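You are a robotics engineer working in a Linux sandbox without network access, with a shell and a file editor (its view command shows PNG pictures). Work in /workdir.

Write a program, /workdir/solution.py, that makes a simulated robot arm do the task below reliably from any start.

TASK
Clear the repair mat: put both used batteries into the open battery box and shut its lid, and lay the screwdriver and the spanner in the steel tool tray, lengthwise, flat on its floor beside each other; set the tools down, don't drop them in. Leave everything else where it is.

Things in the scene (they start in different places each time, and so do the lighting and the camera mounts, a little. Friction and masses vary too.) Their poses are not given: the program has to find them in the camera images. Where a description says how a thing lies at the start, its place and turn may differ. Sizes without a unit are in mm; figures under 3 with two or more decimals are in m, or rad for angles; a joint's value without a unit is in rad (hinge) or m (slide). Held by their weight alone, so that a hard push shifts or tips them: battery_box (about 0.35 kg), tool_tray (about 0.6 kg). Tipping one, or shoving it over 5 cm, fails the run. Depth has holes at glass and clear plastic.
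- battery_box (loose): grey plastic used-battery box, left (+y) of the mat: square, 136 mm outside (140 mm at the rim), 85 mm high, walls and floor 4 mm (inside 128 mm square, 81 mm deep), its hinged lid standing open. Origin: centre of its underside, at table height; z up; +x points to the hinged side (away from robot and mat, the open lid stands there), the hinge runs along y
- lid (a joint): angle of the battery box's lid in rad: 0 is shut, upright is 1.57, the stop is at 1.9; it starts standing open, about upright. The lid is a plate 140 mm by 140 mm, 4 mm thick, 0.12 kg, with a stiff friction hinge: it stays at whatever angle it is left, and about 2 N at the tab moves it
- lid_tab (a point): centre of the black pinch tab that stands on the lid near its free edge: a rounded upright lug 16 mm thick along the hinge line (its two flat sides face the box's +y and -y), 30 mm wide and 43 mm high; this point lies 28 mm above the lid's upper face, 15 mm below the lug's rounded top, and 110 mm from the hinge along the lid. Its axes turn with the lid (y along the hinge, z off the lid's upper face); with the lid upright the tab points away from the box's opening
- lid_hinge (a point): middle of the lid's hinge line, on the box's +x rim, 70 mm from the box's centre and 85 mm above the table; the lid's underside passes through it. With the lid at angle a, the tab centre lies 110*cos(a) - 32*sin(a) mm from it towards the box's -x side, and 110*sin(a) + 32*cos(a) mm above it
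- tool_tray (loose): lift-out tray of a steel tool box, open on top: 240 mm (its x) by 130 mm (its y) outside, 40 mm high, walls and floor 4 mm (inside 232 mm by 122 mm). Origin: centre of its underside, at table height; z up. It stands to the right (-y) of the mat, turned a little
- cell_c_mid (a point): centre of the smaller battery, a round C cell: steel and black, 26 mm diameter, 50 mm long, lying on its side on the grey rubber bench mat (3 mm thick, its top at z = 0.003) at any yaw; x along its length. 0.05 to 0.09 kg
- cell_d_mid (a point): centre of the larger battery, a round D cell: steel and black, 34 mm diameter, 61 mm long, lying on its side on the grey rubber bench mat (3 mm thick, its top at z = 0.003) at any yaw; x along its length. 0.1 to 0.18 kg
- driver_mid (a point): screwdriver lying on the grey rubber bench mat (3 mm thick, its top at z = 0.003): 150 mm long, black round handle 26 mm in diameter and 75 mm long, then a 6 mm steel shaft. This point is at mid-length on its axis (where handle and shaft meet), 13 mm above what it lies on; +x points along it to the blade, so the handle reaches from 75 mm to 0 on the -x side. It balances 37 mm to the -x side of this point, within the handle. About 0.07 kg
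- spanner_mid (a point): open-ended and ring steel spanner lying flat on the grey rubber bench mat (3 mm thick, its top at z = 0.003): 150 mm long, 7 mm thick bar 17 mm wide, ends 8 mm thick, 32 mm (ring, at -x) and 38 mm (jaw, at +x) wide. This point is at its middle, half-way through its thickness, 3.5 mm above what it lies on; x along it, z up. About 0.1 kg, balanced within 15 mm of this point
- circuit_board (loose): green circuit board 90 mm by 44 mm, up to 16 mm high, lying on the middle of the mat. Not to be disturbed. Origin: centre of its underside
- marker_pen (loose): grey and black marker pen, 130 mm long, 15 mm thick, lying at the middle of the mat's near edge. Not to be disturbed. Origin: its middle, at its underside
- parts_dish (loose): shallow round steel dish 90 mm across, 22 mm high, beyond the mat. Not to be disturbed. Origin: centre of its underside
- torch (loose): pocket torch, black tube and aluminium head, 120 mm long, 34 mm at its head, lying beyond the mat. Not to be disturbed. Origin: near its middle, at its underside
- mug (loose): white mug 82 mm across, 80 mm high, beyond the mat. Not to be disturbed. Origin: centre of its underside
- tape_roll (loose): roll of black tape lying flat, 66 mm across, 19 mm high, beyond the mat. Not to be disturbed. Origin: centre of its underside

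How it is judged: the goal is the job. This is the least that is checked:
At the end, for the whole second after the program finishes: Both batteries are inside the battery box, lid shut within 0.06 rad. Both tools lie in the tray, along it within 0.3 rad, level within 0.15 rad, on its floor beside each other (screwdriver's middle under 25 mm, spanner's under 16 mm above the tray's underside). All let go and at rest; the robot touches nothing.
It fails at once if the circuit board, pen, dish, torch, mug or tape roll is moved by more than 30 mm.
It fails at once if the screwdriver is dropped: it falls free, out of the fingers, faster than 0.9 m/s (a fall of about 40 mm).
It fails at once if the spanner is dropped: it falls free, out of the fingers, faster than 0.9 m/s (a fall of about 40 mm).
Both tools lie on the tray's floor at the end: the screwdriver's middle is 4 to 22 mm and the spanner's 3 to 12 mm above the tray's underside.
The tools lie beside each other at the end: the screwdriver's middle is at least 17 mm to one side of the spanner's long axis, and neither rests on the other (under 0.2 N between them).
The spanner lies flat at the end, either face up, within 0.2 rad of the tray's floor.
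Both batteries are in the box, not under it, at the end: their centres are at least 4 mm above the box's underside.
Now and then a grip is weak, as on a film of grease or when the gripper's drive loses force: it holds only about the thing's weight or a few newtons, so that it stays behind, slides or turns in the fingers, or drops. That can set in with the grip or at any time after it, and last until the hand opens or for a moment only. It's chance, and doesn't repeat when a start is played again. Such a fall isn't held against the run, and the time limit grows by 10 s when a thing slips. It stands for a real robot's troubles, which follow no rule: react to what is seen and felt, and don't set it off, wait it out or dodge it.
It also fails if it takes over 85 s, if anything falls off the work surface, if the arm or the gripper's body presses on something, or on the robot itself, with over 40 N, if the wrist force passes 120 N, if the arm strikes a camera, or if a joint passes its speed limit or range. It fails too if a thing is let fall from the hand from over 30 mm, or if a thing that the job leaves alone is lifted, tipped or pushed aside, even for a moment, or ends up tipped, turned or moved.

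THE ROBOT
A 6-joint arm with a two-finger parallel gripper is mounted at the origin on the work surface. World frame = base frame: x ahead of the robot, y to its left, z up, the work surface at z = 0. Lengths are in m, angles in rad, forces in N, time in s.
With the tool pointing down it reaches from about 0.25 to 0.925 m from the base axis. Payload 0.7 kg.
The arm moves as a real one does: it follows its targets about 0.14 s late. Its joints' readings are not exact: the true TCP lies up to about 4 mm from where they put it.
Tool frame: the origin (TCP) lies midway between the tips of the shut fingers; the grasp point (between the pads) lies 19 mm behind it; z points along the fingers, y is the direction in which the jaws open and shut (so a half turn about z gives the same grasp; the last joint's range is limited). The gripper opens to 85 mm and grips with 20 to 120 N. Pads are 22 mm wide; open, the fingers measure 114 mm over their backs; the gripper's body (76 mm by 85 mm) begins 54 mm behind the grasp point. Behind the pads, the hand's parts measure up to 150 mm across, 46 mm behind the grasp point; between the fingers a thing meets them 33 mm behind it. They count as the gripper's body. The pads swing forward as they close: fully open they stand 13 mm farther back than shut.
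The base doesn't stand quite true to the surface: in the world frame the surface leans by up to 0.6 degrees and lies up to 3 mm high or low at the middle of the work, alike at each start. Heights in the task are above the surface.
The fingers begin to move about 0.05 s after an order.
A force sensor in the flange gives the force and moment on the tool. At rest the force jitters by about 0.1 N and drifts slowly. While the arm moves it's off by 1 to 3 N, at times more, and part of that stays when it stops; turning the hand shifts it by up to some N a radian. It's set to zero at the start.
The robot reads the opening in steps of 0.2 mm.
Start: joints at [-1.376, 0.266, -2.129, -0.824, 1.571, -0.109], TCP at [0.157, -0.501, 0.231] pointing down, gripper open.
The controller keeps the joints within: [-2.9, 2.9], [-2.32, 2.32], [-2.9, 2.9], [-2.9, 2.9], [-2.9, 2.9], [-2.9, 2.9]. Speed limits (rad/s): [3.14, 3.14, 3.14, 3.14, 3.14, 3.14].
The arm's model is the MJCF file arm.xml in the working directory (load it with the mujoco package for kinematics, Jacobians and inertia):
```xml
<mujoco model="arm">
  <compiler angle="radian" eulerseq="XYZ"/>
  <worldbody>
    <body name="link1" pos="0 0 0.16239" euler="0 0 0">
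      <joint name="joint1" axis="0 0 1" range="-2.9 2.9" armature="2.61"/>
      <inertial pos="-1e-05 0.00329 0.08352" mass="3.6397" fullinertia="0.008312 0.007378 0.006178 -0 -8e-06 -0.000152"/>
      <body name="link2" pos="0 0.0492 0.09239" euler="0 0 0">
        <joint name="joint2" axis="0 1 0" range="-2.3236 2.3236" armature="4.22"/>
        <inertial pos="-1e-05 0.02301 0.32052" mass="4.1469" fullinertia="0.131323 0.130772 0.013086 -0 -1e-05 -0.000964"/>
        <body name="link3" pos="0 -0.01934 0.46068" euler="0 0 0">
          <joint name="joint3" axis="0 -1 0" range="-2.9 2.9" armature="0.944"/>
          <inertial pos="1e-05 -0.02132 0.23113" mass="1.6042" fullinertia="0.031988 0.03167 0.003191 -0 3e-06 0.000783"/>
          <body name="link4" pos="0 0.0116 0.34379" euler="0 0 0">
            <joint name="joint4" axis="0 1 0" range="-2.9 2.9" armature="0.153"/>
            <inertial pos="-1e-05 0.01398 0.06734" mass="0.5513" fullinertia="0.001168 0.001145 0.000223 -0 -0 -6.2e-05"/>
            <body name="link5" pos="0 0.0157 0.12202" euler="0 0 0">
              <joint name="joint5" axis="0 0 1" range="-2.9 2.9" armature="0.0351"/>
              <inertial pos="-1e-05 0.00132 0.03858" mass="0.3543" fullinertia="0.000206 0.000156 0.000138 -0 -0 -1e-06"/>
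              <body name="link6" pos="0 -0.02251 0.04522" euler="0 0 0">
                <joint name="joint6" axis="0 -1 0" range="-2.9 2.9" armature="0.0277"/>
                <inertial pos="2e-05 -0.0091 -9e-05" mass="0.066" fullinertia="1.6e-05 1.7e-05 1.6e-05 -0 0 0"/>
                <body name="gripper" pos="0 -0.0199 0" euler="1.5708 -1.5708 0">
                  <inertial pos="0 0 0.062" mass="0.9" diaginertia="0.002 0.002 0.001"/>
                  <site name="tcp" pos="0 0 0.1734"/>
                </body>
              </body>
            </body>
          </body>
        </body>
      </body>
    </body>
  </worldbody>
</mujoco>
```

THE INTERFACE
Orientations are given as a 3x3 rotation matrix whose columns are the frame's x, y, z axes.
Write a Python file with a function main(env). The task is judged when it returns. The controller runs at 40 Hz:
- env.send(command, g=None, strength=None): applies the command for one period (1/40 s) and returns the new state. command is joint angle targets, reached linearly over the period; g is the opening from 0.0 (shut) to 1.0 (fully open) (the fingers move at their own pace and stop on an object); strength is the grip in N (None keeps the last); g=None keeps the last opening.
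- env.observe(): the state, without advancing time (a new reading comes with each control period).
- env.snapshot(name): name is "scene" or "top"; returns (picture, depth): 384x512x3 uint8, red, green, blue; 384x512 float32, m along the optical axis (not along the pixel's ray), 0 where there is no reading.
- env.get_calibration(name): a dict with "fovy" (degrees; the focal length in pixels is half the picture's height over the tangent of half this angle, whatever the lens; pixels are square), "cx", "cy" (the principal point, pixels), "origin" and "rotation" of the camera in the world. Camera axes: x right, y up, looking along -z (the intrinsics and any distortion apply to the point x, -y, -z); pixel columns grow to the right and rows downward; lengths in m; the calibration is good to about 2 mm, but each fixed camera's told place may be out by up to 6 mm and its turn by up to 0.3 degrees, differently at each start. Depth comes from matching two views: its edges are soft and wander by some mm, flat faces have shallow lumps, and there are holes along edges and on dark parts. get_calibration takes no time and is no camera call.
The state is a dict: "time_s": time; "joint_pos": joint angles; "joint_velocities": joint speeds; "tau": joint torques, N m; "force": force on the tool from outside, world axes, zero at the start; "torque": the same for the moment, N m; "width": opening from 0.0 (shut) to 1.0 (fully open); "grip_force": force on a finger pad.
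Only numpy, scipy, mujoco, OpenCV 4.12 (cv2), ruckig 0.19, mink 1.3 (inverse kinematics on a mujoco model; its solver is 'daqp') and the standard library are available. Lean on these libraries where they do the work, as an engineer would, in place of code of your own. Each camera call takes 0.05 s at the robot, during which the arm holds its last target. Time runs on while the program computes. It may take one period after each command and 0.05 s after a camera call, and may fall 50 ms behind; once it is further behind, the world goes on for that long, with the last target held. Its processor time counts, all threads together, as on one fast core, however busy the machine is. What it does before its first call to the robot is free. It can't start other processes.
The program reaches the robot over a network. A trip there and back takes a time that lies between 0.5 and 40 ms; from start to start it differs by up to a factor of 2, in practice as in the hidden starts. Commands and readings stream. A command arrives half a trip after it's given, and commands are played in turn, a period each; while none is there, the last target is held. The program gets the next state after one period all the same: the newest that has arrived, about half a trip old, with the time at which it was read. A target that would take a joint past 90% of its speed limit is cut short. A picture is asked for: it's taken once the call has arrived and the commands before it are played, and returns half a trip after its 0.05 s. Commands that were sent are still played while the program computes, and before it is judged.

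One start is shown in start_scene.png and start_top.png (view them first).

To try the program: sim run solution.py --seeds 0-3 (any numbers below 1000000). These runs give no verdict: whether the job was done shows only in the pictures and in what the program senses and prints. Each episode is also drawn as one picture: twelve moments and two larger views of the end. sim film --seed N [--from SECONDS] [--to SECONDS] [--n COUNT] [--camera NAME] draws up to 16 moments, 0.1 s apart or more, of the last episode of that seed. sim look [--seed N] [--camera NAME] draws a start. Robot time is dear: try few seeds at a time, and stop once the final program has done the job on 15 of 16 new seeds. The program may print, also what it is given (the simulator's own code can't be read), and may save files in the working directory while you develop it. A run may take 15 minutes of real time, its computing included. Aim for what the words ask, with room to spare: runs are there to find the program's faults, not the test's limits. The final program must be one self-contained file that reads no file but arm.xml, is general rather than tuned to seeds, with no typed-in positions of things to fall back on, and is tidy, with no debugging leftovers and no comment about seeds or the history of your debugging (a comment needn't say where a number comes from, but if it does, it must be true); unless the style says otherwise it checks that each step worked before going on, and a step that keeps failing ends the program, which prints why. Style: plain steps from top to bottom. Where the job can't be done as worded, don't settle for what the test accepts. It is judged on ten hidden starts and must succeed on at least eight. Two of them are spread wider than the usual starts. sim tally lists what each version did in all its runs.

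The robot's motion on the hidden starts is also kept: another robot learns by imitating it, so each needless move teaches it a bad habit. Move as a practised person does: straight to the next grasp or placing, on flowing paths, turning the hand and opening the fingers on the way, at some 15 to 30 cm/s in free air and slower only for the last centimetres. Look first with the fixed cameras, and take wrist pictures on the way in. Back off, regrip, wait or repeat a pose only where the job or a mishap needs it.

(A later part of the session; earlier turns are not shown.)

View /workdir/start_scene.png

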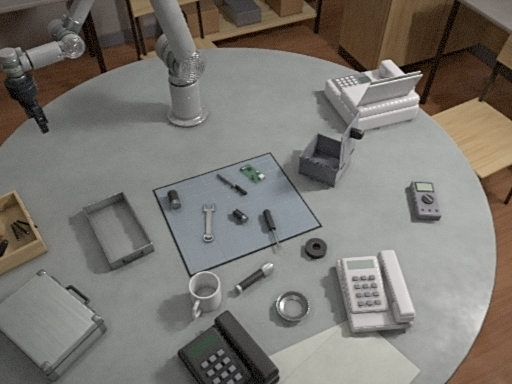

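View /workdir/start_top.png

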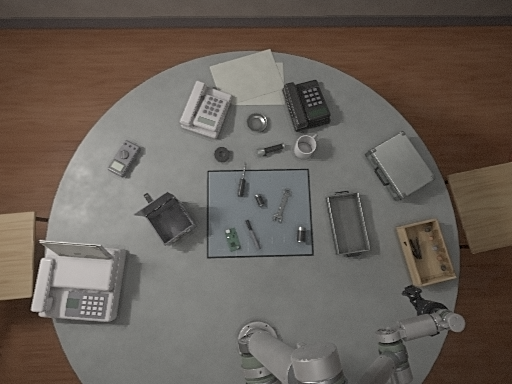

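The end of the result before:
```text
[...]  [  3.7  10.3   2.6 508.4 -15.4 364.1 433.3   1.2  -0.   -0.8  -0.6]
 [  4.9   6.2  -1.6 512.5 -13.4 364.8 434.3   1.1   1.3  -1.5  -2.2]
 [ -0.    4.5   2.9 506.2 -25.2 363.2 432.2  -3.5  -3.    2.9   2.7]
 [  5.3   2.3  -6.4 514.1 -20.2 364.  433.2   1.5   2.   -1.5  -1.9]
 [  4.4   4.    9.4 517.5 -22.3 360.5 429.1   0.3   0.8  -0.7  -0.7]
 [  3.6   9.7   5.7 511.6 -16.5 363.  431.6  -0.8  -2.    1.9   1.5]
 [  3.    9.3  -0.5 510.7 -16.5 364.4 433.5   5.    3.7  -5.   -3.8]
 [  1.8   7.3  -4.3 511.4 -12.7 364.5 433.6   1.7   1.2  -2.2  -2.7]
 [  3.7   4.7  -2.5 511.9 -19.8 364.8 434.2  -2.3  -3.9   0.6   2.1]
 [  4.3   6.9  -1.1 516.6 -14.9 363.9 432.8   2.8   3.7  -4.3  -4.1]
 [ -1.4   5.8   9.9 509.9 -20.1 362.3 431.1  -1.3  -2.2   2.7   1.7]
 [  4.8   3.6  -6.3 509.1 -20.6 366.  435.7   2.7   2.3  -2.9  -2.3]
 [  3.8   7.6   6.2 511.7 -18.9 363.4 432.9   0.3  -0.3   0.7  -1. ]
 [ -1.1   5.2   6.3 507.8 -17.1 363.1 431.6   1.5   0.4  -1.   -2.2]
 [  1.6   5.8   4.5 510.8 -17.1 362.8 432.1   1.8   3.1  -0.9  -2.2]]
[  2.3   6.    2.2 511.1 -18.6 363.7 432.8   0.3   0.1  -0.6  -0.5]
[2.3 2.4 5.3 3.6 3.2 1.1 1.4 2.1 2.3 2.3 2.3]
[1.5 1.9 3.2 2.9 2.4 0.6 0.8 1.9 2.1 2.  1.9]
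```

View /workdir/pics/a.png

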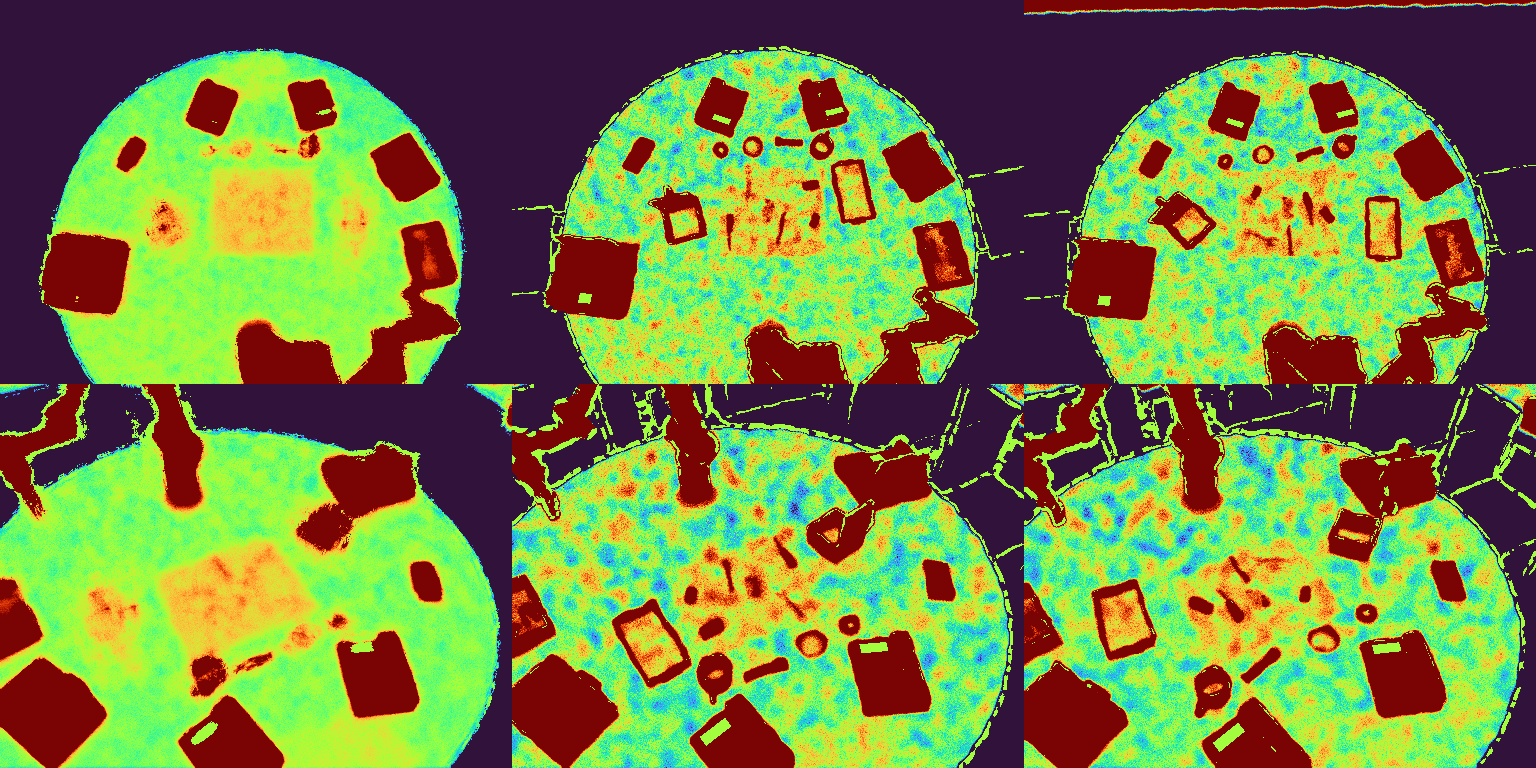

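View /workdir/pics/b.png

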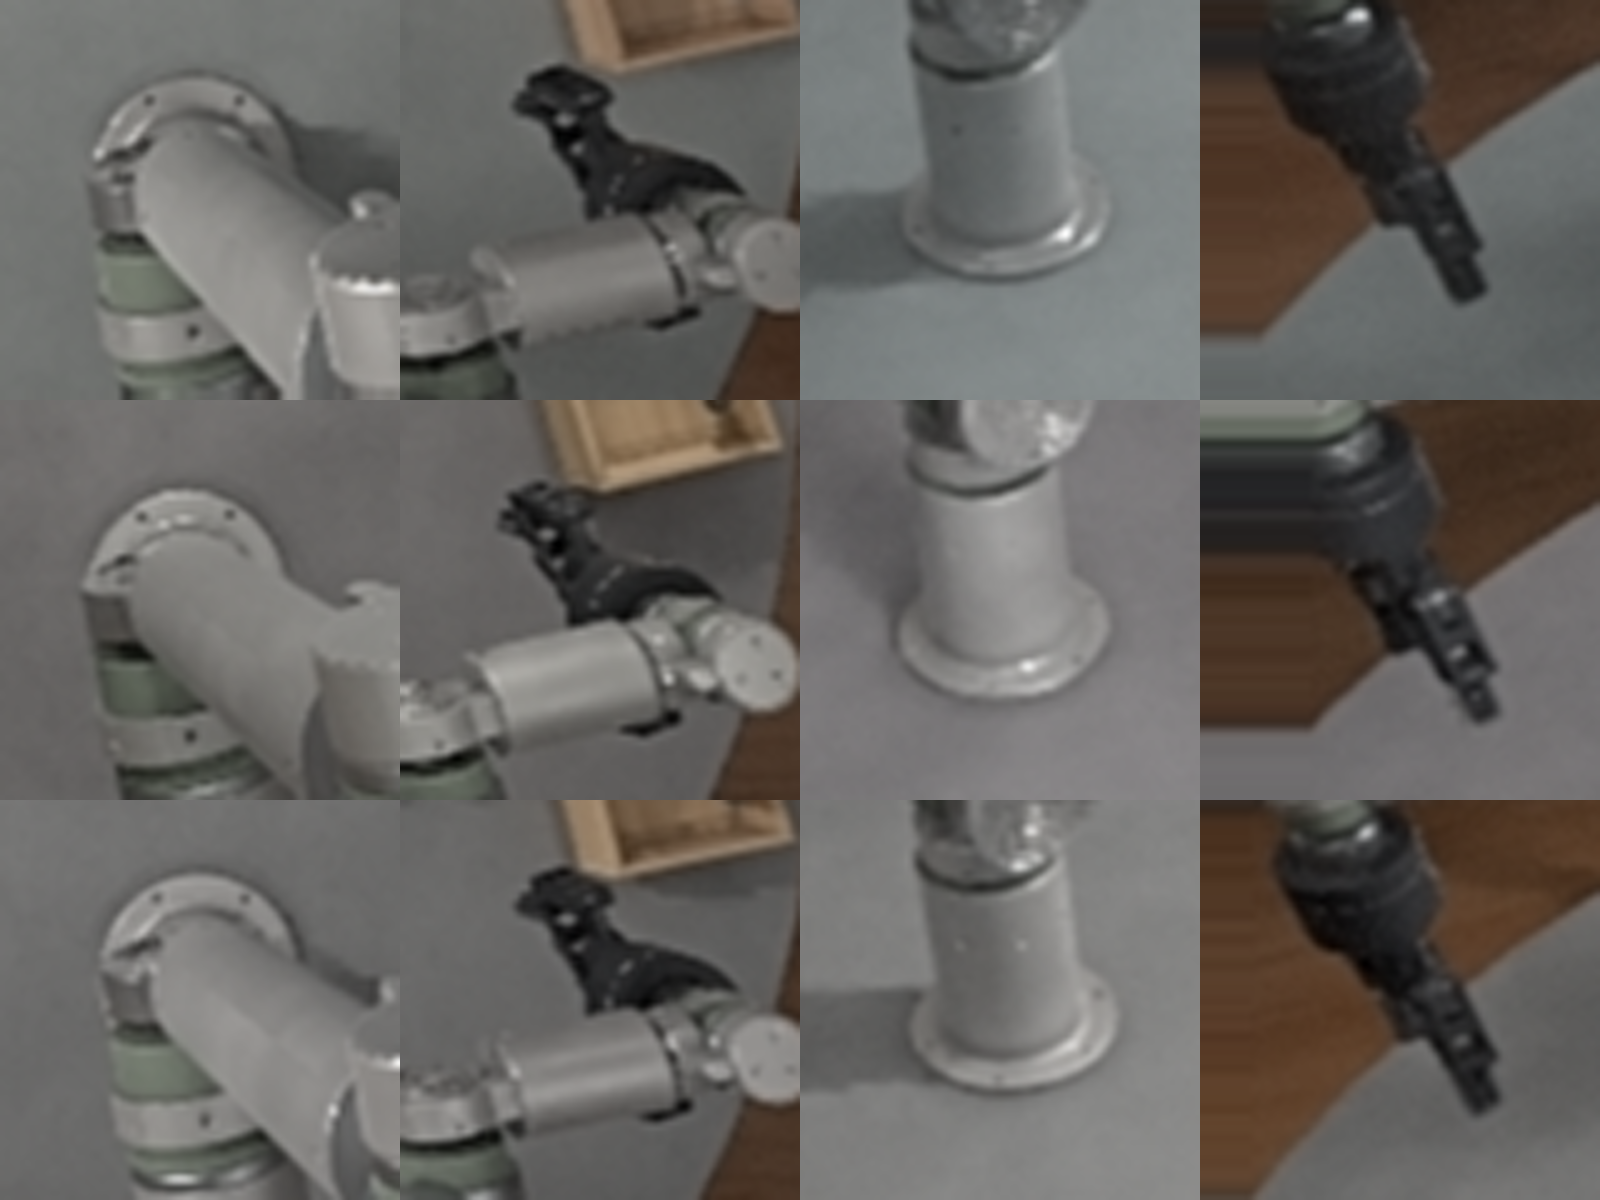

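```bash
cd /workdir; cat > dev/probe.py <<'E'
import numpy as np, pickle, mujoco
from scipy.spatial.transform import Rotation as Ro
M=mujoco.MjModel.from_xml_path('arm.xml'); D=mujoco.MjData(M)
def fk(q):
    D.qpos[:]=q; mujoco.mj_kinematics(M,D); return D.site_xpos[0].copy(),D.site_xmat[0].reshape(3,3).copy()
def ik(p,R,q):
    q=q.copy(); J=np.zeros((6,6))
    for i in range(20):
        a,B=fk(q); e=np.r_[p-a,Ro.from_matrix(R@B.T).as_rotvec()]
        if abs(e).max()<1e-6: break
        mujoco.mj_comPos(M,D); mujoco.mj_jacSite(M,D,J[:3],J[3:],0); q+=np.linalg.solve(J,e)
    return q
def rot(y): return Ro.from_euler('z',y).as_matrix()@np.diag([1,-1,-1.])
def main(env):
    s=env.observe(); S={'q':s['joint_pos'].copy()}; p,R=fk(S['q']); S['x']=np.r_[p,np.arctan2(R[1,0],R[0,0])]
    print(S['x']); log=[]; pics=[]
    def snap(): pics.append((env.observe(),env.snapshot('top'),env.snapshot('scene')))
    def send(x,g=None):
        S['q']=ik(x[:3],rot(x[3]),S['q']); S['x']=x.copy(); s=env.send(S['q'],g,40)
        log.append(np.r_[s['time_s'],x,fk(s['joint_pos'])[0],s['force'],s['torque'],s['width'],s['grip_force']]); return s
    def go(x,T,g=None):
        a=S['x'].copy()
        for t in np.linspace(0,1,int(T*40)): send(a+(np.array(x)-a)*t**3*(10-15*t+6*t*t),g)
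    def wait(T,g=None): go(S['x'],T,g)
    snap(); y0=np.pi*np.round(S['x'][3]/np.pi)
    for x,y,v,g in ((.39,-.19,.012,0.),(.67,.17,.025,.45)):
        go([x,y,.05,y0+.3*np.sign(-y)],2,g); go([x,y,.016,S['x'][3]],.7); wait(.3); f0=env.observe()['force'][2]; n=len(log)
        for i in range(100):
            s=send(S['x']-[0,0,v/40,0])
            if s['force'][2]-f0>3: break
        z=fk(s['joint_pos'])[0][2]; print('touch',z,S['x'][2]); xx=S['x'].copy(); xx[2]=z+.001; send(xx); wait(.5)
        print(np.round(np.array(log[-26:])[:,[3,7,10]].T*[[1000],[1000],[1]],1).tolist())
        snap(); go([x,y,.06,S['x'][3]],.6)
    wait(1,1.);wait(1.2,0.);wait(1,.3)
    c={n:env.get_calibration(n) for n in('top','scene')}
    pickle.dump((np.array(log),pics,c),open('data/p%.3f.pkl'%c['top']['origin'][0],'wb'))
E
sim run dev/probe.py --seeds 0-2; ls data pics
```

```text
seed 0: ran (15.28 s)
  peaks (forces smoothed over 0.04 s; joint_speed as a share of its limit): {'wrist_N': 37.08, 'joint_speed': 0.4}
  printed:
    [ 0.15698659 -0.50064324  0.23079294 -1.26699894]
    touch 0.0021398111395141417 0.00010000000000000254
    [[1.3, 1.0, 0.7, 0.4, 0.1, 3.1, 3.1, 3.1, 3.1, 3.1, 3.1, 3.1, 3.1, 3.1, 3.1, 3.1, 3.1, 3.1, 3.1, 3.1, 3.1, 3.1, 3.1, 3.1, 3.1, 3.1], [3.3, 3.0, 2.7, 2.4, 2.1, 2.1, 2.0, 2.0, 2.0, 2.0, 2.0, 2.0, 2.0, 2.0, 2.0, 2.0, 2.0, 2.0, 2.0, 2.0, 2.0, 2.0, 2.0, 2.0, 2.0, 2.0], [-0.0, 0.0, -0.1, -0.2, 8.3, 16.0, 22.9, 27.5, 26.0, 26.3, 26.3, 26.4, 26.2, 27.0, 25.6, 24.5, 23.3, 22.6, 22.4, 22.4, 22.4, 22.4, 22.4, 22.4, 22.3, 22.5]]
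    touch 0.002884346218281819 -0.0015000000000000057
    [[1.0, 0.4, -0.3, -0.9, -1.5, 3.9, 3.9, 3.9, 3.9, 3.9, 3.9, 3.9, 3.9, 3.9, 3.9, 3.9, 3.9, 3.9, 3.9, 3.9, 3.9, 3.9, 3.9, 3.9, 3.9, 3.9], [5.0, 4.4, 3.8, 3.2, 2.9, 2.8, 2.7, 2.7, 2.7, 2.7, 2.7, 2.7, 2.7, 2.7, 2.7, 2.7, 2.7, 2.7, 2.7, 2.7, 2.7, 2.7, 2.7, 2.7, 2.7, 2.7], [0.1, 0.1, 0.5, 0.4, 12.7, 22.8, 26.8, 28.5, 28.4, 28.2, 28.2, 28.2, 28.2, 28.2, 26.2, 25.2, 25.0, 24.8, 25.0, 25.1, 24.9, 24.9, 25.0, 25.0, 25.2, 25.0]]
seed 1: ran (15.21 s)
  peaks (forces smoothed over 0.04 s; joint_speed as a share of its limit): {'wrist_N': 32.94, 'joint_speed': 0.4}
  printed:
    [ 0.15698757 -0.50064196  0.23079114 -1.26700234]
    touch 0.0021227086210675594 0.00010000000000000254
    [[1.3, 1.0, 0.7, 0.4, 0.1, 3.1, 3.1, 3.1, 3.1, 3.1, 3.1, 3.1, 3.1, 3.1, 3.1, 3.1, 3.1, 3.1, 3.1, 3.1, 3.1, 3.1, 3.1, 3.1, 3.1, 3.1], [3.2, 2.9, 2.6, 2.3, 2.1, 2.1, 2.0, 2.0, 2.0, 2.0, 2.0, 2.0, 2.0, 2.0, 2.0, 2.0, 2.0, 2.0, 2.0, 2.0, 2.0, 2.0, 2.0, 2.0, 2.0, 2.0], [0.3, 0.2, 0.5, 0.2, 10.9, 18.1, 24.6, 27.2, 26.4, 26.4, 26.1, 26.1, 26.1, 26.8, 25.4, 24.2, 23.3, 22.7, 22.7, 22.7, 22.7, 22.5, 22.7, 22.8, 22.7, 22.7]]
    touch 0.002999530090434105 -0.0008750000000000057
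    [[1.6, 1.0, 0.4, -0.3, -0.9, 4.0, 4.0, 4.0, 4.0, 4.0, 4.0, 4.0, 4.0, 4.0, 4.0, 4.0, 4.0, 4.0, 4.0, 4.0, 4.0, 4.0, 4.0, 4.0, 4.0, 4.0], [5.5, 4.8, 4.2, 3.6, 3.0, 2.8, 2.7, 2.7, 2.7, 2.7, 2.7, 2.7, 2.7, 2.7, 2.7, 2.7, 2.7, 2.7, 2.7, 2.7, 2.7, 2.7, 2.7, 2.7, 2.7, 2.7], [0.1, 0.4, 0.3, 0.2, 4.7, 17.4, 25.1, 25.4, 25.5, 25.5, 25.6, 25.5, 25.5, 25.3, 25.6, 25.4, 25.5, 25.6, 25.5, 25.4, 25.5, 25.5, 25.5, 25.6, 25.6, 25.6]]
seed 2: ran (15.22 s)
  peaks (forces smoothed over 0.04 s; joint_speed as a share of its limit): {'wrist_N': 32.93, 'joint_speed': 0.4}
  printed:
    [ 0.15698853 -0.50064183  0.23079132 -1.26700122]
    touch 0.0021231399136213414 0.00010000000000000254
    [[1.3, 1.0, 0.7, 0.4, 0.1, 3.1, 3.1, 3.1, 3.1, 3.1, 3.1, 3.1, 3.1, 3.1, 3.1, 3.1, 3.1, 3.1, 3.1, 3.1, 3.1, 3.1, 3.1, 3.1, 3.1, 3.1], [3.2, 2.9, 2.6, 2.3, 2.1, 2.1, 2.0, 2.0, 2.0, 2.0, 2.0, 2.0, 2.0, 2.0, 2.0, 2.0, 2.0, 2.0, 2.0, 2.0, 2.0, 2.0, 2.0, 2.0, 2.0, 2.0], [0.3, 0.4, 0.5, 0.3, 11.0, 18.4, 25.1, 27.7, 26.9, 26.7, 26.7, 26.9, 26.7, 27.5, 26.0, 24.6, 23.8, 23.3, 23.1, 23.0, 23.0, 23.0, 23.1, 23.2, 23.1, 23.1]]
    touch 0.002998696082636504 -0.0008750000000000057
    [[1.6, 1.0, 0.4, -0.3, -0.9, 4.0, 4.0, 4.0, 4.0, 4.0, 4.0, 4.0, 4.0, 4.0, 4.0, 4.0, 4.0, 4.0, 4.0, 4.0, 4.0, 4.0, 4.0, 4.0, 4.0, 4.0], [5.5, 4.8, 4.2, 3.6, 3.0, 2.8, 2.7, 2.7, 2.7, 2.7, 2.7, 2.7, 2.7, 2.7, 2.7, 2.7, 2.7, 2.7, 2.7, 2.7, 2.7, 2.7, 2.7, 2.7, 2.7, 2.7], [0.2, 0.6, 0.3, 0.4, 5.0, 17.5, 25.5, 25.4, 25.8, 25.5, 25.7, 25.6, 25.6, 25.9, 25.6, 25.6, 25.8, 25.6, 25.6, 25.8, 25.4, 25.7, 25.7, 25.6, 25.6, 25.8]]
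seed 0 drawn, picture: /workdir/pics/film_27_0.png
seed 1 drawn, picture: /workdir/pics/film_27_1.png
seed 2 drawn, picture: /workdir/pics/film_27_2.png
3 run
data:
p0.343.pkl
p0.354.pkl
p0.360.pkl
s0.pkl
s1.pkl
s10.pkl
s11.pkl
s12.pkl
s13.pkl
s14.pkl
s15.pkl
s16.pkl
s17.pkl
s18.pkl
s19.pkl
s2.pkl
s20.pkl
s21.pkl
s22.pkl
s23.pkl
s3.pkl
s4.pkl
s5.pkl
s6.pkl
s7.pkl
s8.pkl
s9.pkl

pics:
a.png
b.png
film_27_0.png
film_27_1.png
film_27_2.png
look_1.png
look_2.png
oscene0.png
oscene1.png
otop0.png
otop1.png
v0.png
v1.png
v2.png
v3.png
```

```bash
cd /workdir; cat > dev/p.py <<'E'
import pickle,numpy as np,cv2,sys
sys.path.insert(0,'dev')
from c import proj
from probe import fk
np.set_printoptions(precision=2,suppress=True,linewidth=200,threshold=99999)
L,pics,c=pickle.load(open('data/p0.360.pkl','rb'))
o=np.c_[L[:,0],L[:,1:4]*1000,(L[:,5:8]-L[:,1:4])*1000,L[:,8:14],L[:,14]*85,L[:,15]]
print(o[:470:8]); print(o[-128::2][:,[0,-2,-1]].T)
rows=[]
for k in ('0.360','0.343','0.354'):
    L,pics,c=pickle.load(open('data/p%s.pkl'%k,'rb')); r=[]
    for st,t,s in pics[1:]:
        p,R=fk(st['joint_pos'])
        for n,(im,dep) in (('top',t),('scene',s)):
            u,v=np.round(proj(p+[0,0,.06],c[n])); a=cv2.resize(cv2.getRectSubPix(im,(59,59),(u,v)),None,fx=8,fy=8,interpolation=cv2.INTER_CUBIC)[...,::-1].copy()
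            w=st['width']*.0425
            for sx in(-1,1):
              for sy in(-1,1):
                for z in (-.0015*(w>.01),-.0375):
                  q=(proj(p+R@[sx*.011,sy*(w+.0075),z],c[n])-[u,v]+29.5)*8; cv2.circle(a,tuple(q.astype(int).tolist()),2,(0,0,255),-1)
            r.append(a)
    rows.append(np.hstack(r))
cv2.imwrite('pics/a.png',np.vstack(rows))
E
python dev/p.py
```

View /workdir/pics/a.png

View /workdir/pics/film_27_0.png

```text
[[   0.17  156.99 -500.64  230.79    0.      0.     -0.      0.02    0.09    0.03   -0.     -0.      0.     84.91    0.  ]
 [   0.38  159.05 -497.89  229.19   -2.06   -2.77    1.61   -0.12    0.14    0.05    0.01    0.01    0.     67.13    0.  ]
 [   0.57  170.94 -482.04  219.97  -11.43  -14.59    7.96   -1.34    0.34   -0.71   -0.03    0.03    0.01   37.19    0.  ]
 [   0.78  196.17 -448.41  200.39  -21.55  -28.51   15.76   -2.59   -0.24    0.91   -0.04    0.07    0.01    5.85    0.  ]
 [   0.97  233.   -399.3   171.81  -30.55  -41.96   25.92   -3.83   -0.96   -0.17   -0.02    0.09    0.      0.      0.  ]
 [   1.18  276.26 -341.64  138.25  -35.27  -49.45   30.2    -3.6    -1.52    0.17   -0.02    0.14    0.02    0.      0.  ]
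 [   1.38  319.07 -284.56  105.03  -34.42  -49.13   29.82   -5.35    0.41   -1.42   -0.05    0.19    0.03    0.      0.  ]
 [   1.57  354.69 -237.08   77.4   -28.41  -40.91   24.97   -6.89   -1.91   -0.26   -0.07    0.21    0.05    0.      0.  ]
 [   1.77  378.25 -205.67   59.12  -18.72  -27.02   16.9    -7.3    -2.25   -0.7    -0.1     0.22    0.07    0.      0.  ]
 [   1.98  388.59 -191.88   51.1   -10.44  -10.27    7.48   -7.07   -4.91   -0.17   -0.12    0.22    0.07    0.      0.  ]
 [   2.17  390.   -190.     50.     -2.73   -1.07    1.48   -7.79   -4.67   -0.19   -0.15    0.24    0.07    0.      0.  ]
 [   2.38  390.   -190.     44.62   -0.5    -0.23    5.56   -7.92   -5.15    0.01   -0.18    0.27    0.08    0.      0.  ]
 [   2.58  390.   -190.     27.23    0.21   -0.46   14.77   -7.59   -5.1     0.71   -0.17    0.25    0.07    0.      0.  ]
 [   2.77  390.   -190.     16.39   -0.32   -0.01    8.     -6.99   -4.58   -0.96   -0.16    0.27    0.08    0.      0.  ]
 [   2.98  390.   -190.     16.     -0.48    0.21    0.04   -7.3    -4.91    0.02   -0.16    0.25    0.07    0.      0.  ]
 [   3.17  390.   -190.     15.7     0.04   -0.03    0.44   -7.24   -4.9    -0.19   -0.16    0.24    0.07    0.      0.  ]
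 [   3.38  390.   -190.     13.3     0.23   -0.13    2.26   -7.57   -5.19    0.     -0.17    0.25    0.07    0.      0.  ]
 [   3.58  390.   -190.     10.9     0.04   -0.01    2.02   -7.56   -4.89   -0.02   -0.16    0.26    0.08    0.      0.  ]
 [   3.77  390.   -190.      8.5     0.      0.01    1.94   -7.42   -5.06    0.12   -0.18    0.25    0.08    0.      0.  ]
 [   3.98  390.   -190.      6.1     0.01    0.01    1.95   -7.5    -4.97    0.15   -0.16    0.26    0.08    0.      0.  ]
 [   4.17  390.   -190.      3.7     0.01    0.01    1.96   -7.42   -4.92    0.2    -0.15    0.25    0.08    0.      0.  ]
 [   4.38  390.   -190.      1.3     0.01    0.01    1.96   -7.63   -4.75   -0.04   -0.17    0.26    0.07    0.      0.  ]
 [   4.58  390.   -190.      3.14    0.21   -0.16   -1.14  -23.36    3.55   25.99    1.49    3.33    0.08   -0.     12.86]
 [   4.78  390.   -190.      3.14    0.17   -0.13   -1.12  -20.86    1.98   23.3     1.23    2.83    0.07   -0.     11.54]
 [   4.97  390.   -190.      3.14    0.16   -0.12   -1.12  -19.8     1.54   22.3     1.13    2.64    0.08   -0.     11.15]
 [   5.33  390.   -190.      9.7     0.14   -0.1    -7.65  -17.64    0.37   18.59    0.9     2.21    0.07   -0.      9.25]
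 [   5.53  390.   -190.     42.8     0.4    -0.26  -30.24   -7.26   -5.12   -0.61   -0.17    0.26    0.07    0.      0.  ]
 [   5.73  390.   -190.     59.96    2.81   -1.85  -14.53   -6.68   -5.43    1.43   -0.17    0.25    0.07    0.      0.  ]
 [   5.93  391.09 -188.6    59.96    1.33   -2.99   -1.05   -6.96   -4.84    0.07   -0.18    0.26    0.07   11.93    0.  ]
 [   6.13  401.73 -174.91   59.58   -9.15  -11.84   -0.76   -8.07   -5.72   -0.09   -0.2     0.27    0.08   38.13    0.  ]
 [   6.33  428.02 -141.11   58.64  -24.85  -26.75   -0.73   -8.7    -6.03    0.76   -0.2     0.28    0.06   38.36    0.  ]
 [   6.53  469.26  -88.1    57.17  -36.67  -43.49    0.8    -9.26   -6.08    0.13   -0.18    0.28    0.06   38.36    0.  ]
 [   6.73  520.04  -22.8    55.36  -43.53  -54.54    3.12   -7.96   -5.03    0.44   -0.16    0.26    0.07   38.36    0.  ]
 [   6.93  572.42   44.54   53.48  -44.67  -56.44    3.32   -7.09   -3.17    1.08   -0.12    0.23    0.05   38.36    0.  ]
 [   7.13  618.05  103.21   51.86  -39.08  -48.98    3.3    -7.23   -2.11    1.32   -0.08    0.21    0.05   38.36    0.  ]
 [   7.33  650.33  144.71   50.7   -28.25  -34.27    3.01   -5.31   -2.33   -0.18   -0.05    0.2     0.05   38.36    0.  ]
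 [   7.53  666.54  165.55   50.12  -15.3   -16.81    2.51   -5.42   -0.88   -0.3    -0.03    0.17    0.04   38.36    0.  ]
 [   7.73  669.99  169.99   50.     -4.56   -3.39    1.89   -5.84   -0.81    0.06   -0.03    0.18    0.04   38.36    0.  ]
 [   7.93  670.    170.     47.4    -0.81   -0.42    3.15   -5.61   -1.37    0.01   -0.05    0.19    0.04   38.36    0.  ]
 [   8.13  670.    170.     31.82   -0.71   -0.41   12.85   -5.91   -1.89    0.3    -0.05    0.19    0.04   38.36    0.  ]
 [   8.33  670.    170.     17.6    -0.47   -0.37   10.5    -5.49   -2.79    0.55   -0.05    0.19    0.04   38.36    0.  ]
 [   8.53  670.    170.     16.     -0.65   -0.4     0.38   -5.63   -1.26   -0.38   -0.05    0.19    0.03   38.36    0.  ]
 [   8.73  670.    170.     16.     -0.03    0.1    -0.     -5.45   -1.58    0.21   -0.06    0.2     0.04   38.36    0.  ]
 [   8.93  670.    170.     11.62    0.16    0.3     4.09   -6.22   -1.68    0.36   -0.05    0.19    0.04   38.36    0.  ]
 [   9.13  670.    170.      6.62    0.03    0.28    4.24   -5.61   -1.73    0.39   -0.05    0.2     0.05   38.36    0.  ]
 [   9.33  670.    170.      1.62   -0.05    0.26    4.05   -5.36   -1.56   -0.02   -0.05    0.18    0.03   38.36    0.  ]
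 [   9.53  670.    170.      3.88    0.35    0.41   -1.18  -29.43   -5.42   28.53   -0.5     4.72    0.23   38.36   14.42]
 [   9.73  670.    170.      3.88    0.33    0.4    -1.15  -27.63   -4.95   25.15   -0.43    4.34    0.23   38.36   12.64]
 [   9.93  670.    170.      3.88    0.32    0.4    -1.15  -26.71   -4.82   24.99   -0.4     4.14    0.22   38.36   12.56]
 [  10.3   670.    170.      7.93    0.32    0.4    -5.2   -26.51   -4.97   25.19   -0.4     4.12    0.23   38.36   12.57]
 [  10.5   670.    170.     38.73   -0.59    0.17  -30.3    -5.66   -1.97   -0.8    -0.06    0.21    0.03   38.36    0.  ]
 [  10.7   670.    170.     59.68    1.91    0.59  -16.25   -4.62   -2.23    1.43   -0.05    0.19    0.04   38.36    0.  ]
 [  10.9   670.    170.     60.      1.94    0.59    0.54   -5.42   -1.67    0.15   -0.06    0.2     0.03   46.55    0.  ]
 [  11.1   670.    170.     60.      0.28    0.32   -0.22   -5.64   -1.99   -0.39   -0.06    0.2     0.03   75.08    0.  ]
 [  11.3   670.    170.     60.     -0.02    0.27   -0.43   -5.81   -1.77   -0.28   -0.06    0.2     0.03   84.91    0.  ]
 [  11.5   670.    170.     60.     -0.13    0.25   -0.28   -5.86   -1.63   -0.75   -0.06    0.21    0.04   84.91    0.  ]
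 [  11.7   670.    170.     60.     -0.02    0.27    0.11   -5.72   -1.62   -0.43   -0.06    0.2     0.03   84.91    0.  ]
 [  11.9   670.    170.     60.     -0.02    0.27    0.11   -5.48   -1.62   -0.33   -0.06    0.19    0.03   77.42    0.  ]
 [  12.1   670.    170.     60.     -0.02    0.26    0.11   -5.63   -1.7    -0.46   -0.06    0.2     0.04   48.88    0.  ]]
[[10.78 10.82 10.88 10.93 10.97 11.03 11.07 11.12 11.18 11.22 11.28 11.32 11.38 11.43 11.47 11.53 11.57 11.62 11.68 11.72 11.78 11.82 11.88 11.93 11.97 12.03 12.07 12.12 12.18 12.22 12.28 12.32
  12.38 12.43 12.47 12.53 12.57 12.62 12.68 12.72 12.78 12.82 12.88 12.93 12.97 13.03 13.07 13.12 13.18 13.22 13.28 13.32 13.38 13.43 13.47 13.53 13.57 13.62 13.68 13.72 13.78 13.82 13.88 13.93]
 [38.36 38.36 43.04 50.29 57.54 64.79 71.57 78.36 84.2  84.91 84.91 84.91 84.91 84.91 84.91 84.91 84.91 84.91 84.91 84.91 84.91 84.91 80.46 73.91 67.13 59.88 52.63 45.14 37.19 29.47 21.52 13.57
   5.85  0.47  0.    0.    0.    0.    0.    0.    0.    0.    0.    0.    0.    0.    4.68 11.93 19.41 25.03 25.5  25.5  25.5  25.5  25.5  25.5  25.5  25.5  25.5  25.5  25.5  25.5  25.5  25.5 ]
 [ 0.    0.    0.    0.    0.    0.    0.    0.    0.    0.    0.    0.    0.    0.    0.    0.    0.    0.    0.    0.    0.    0.    0.    0.    0.    0.    0.    0.    0.    0.    0.    0.
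   0.    0.    0.    0.    0.    0.    0.    0.    0.    0.    0.    0.    0.    0.    0.    0.    0.    0.    0.    0.    0.    0.    0.    0.    0.    0.    0.    0.    0.    0.    0.    0.  ]]
```

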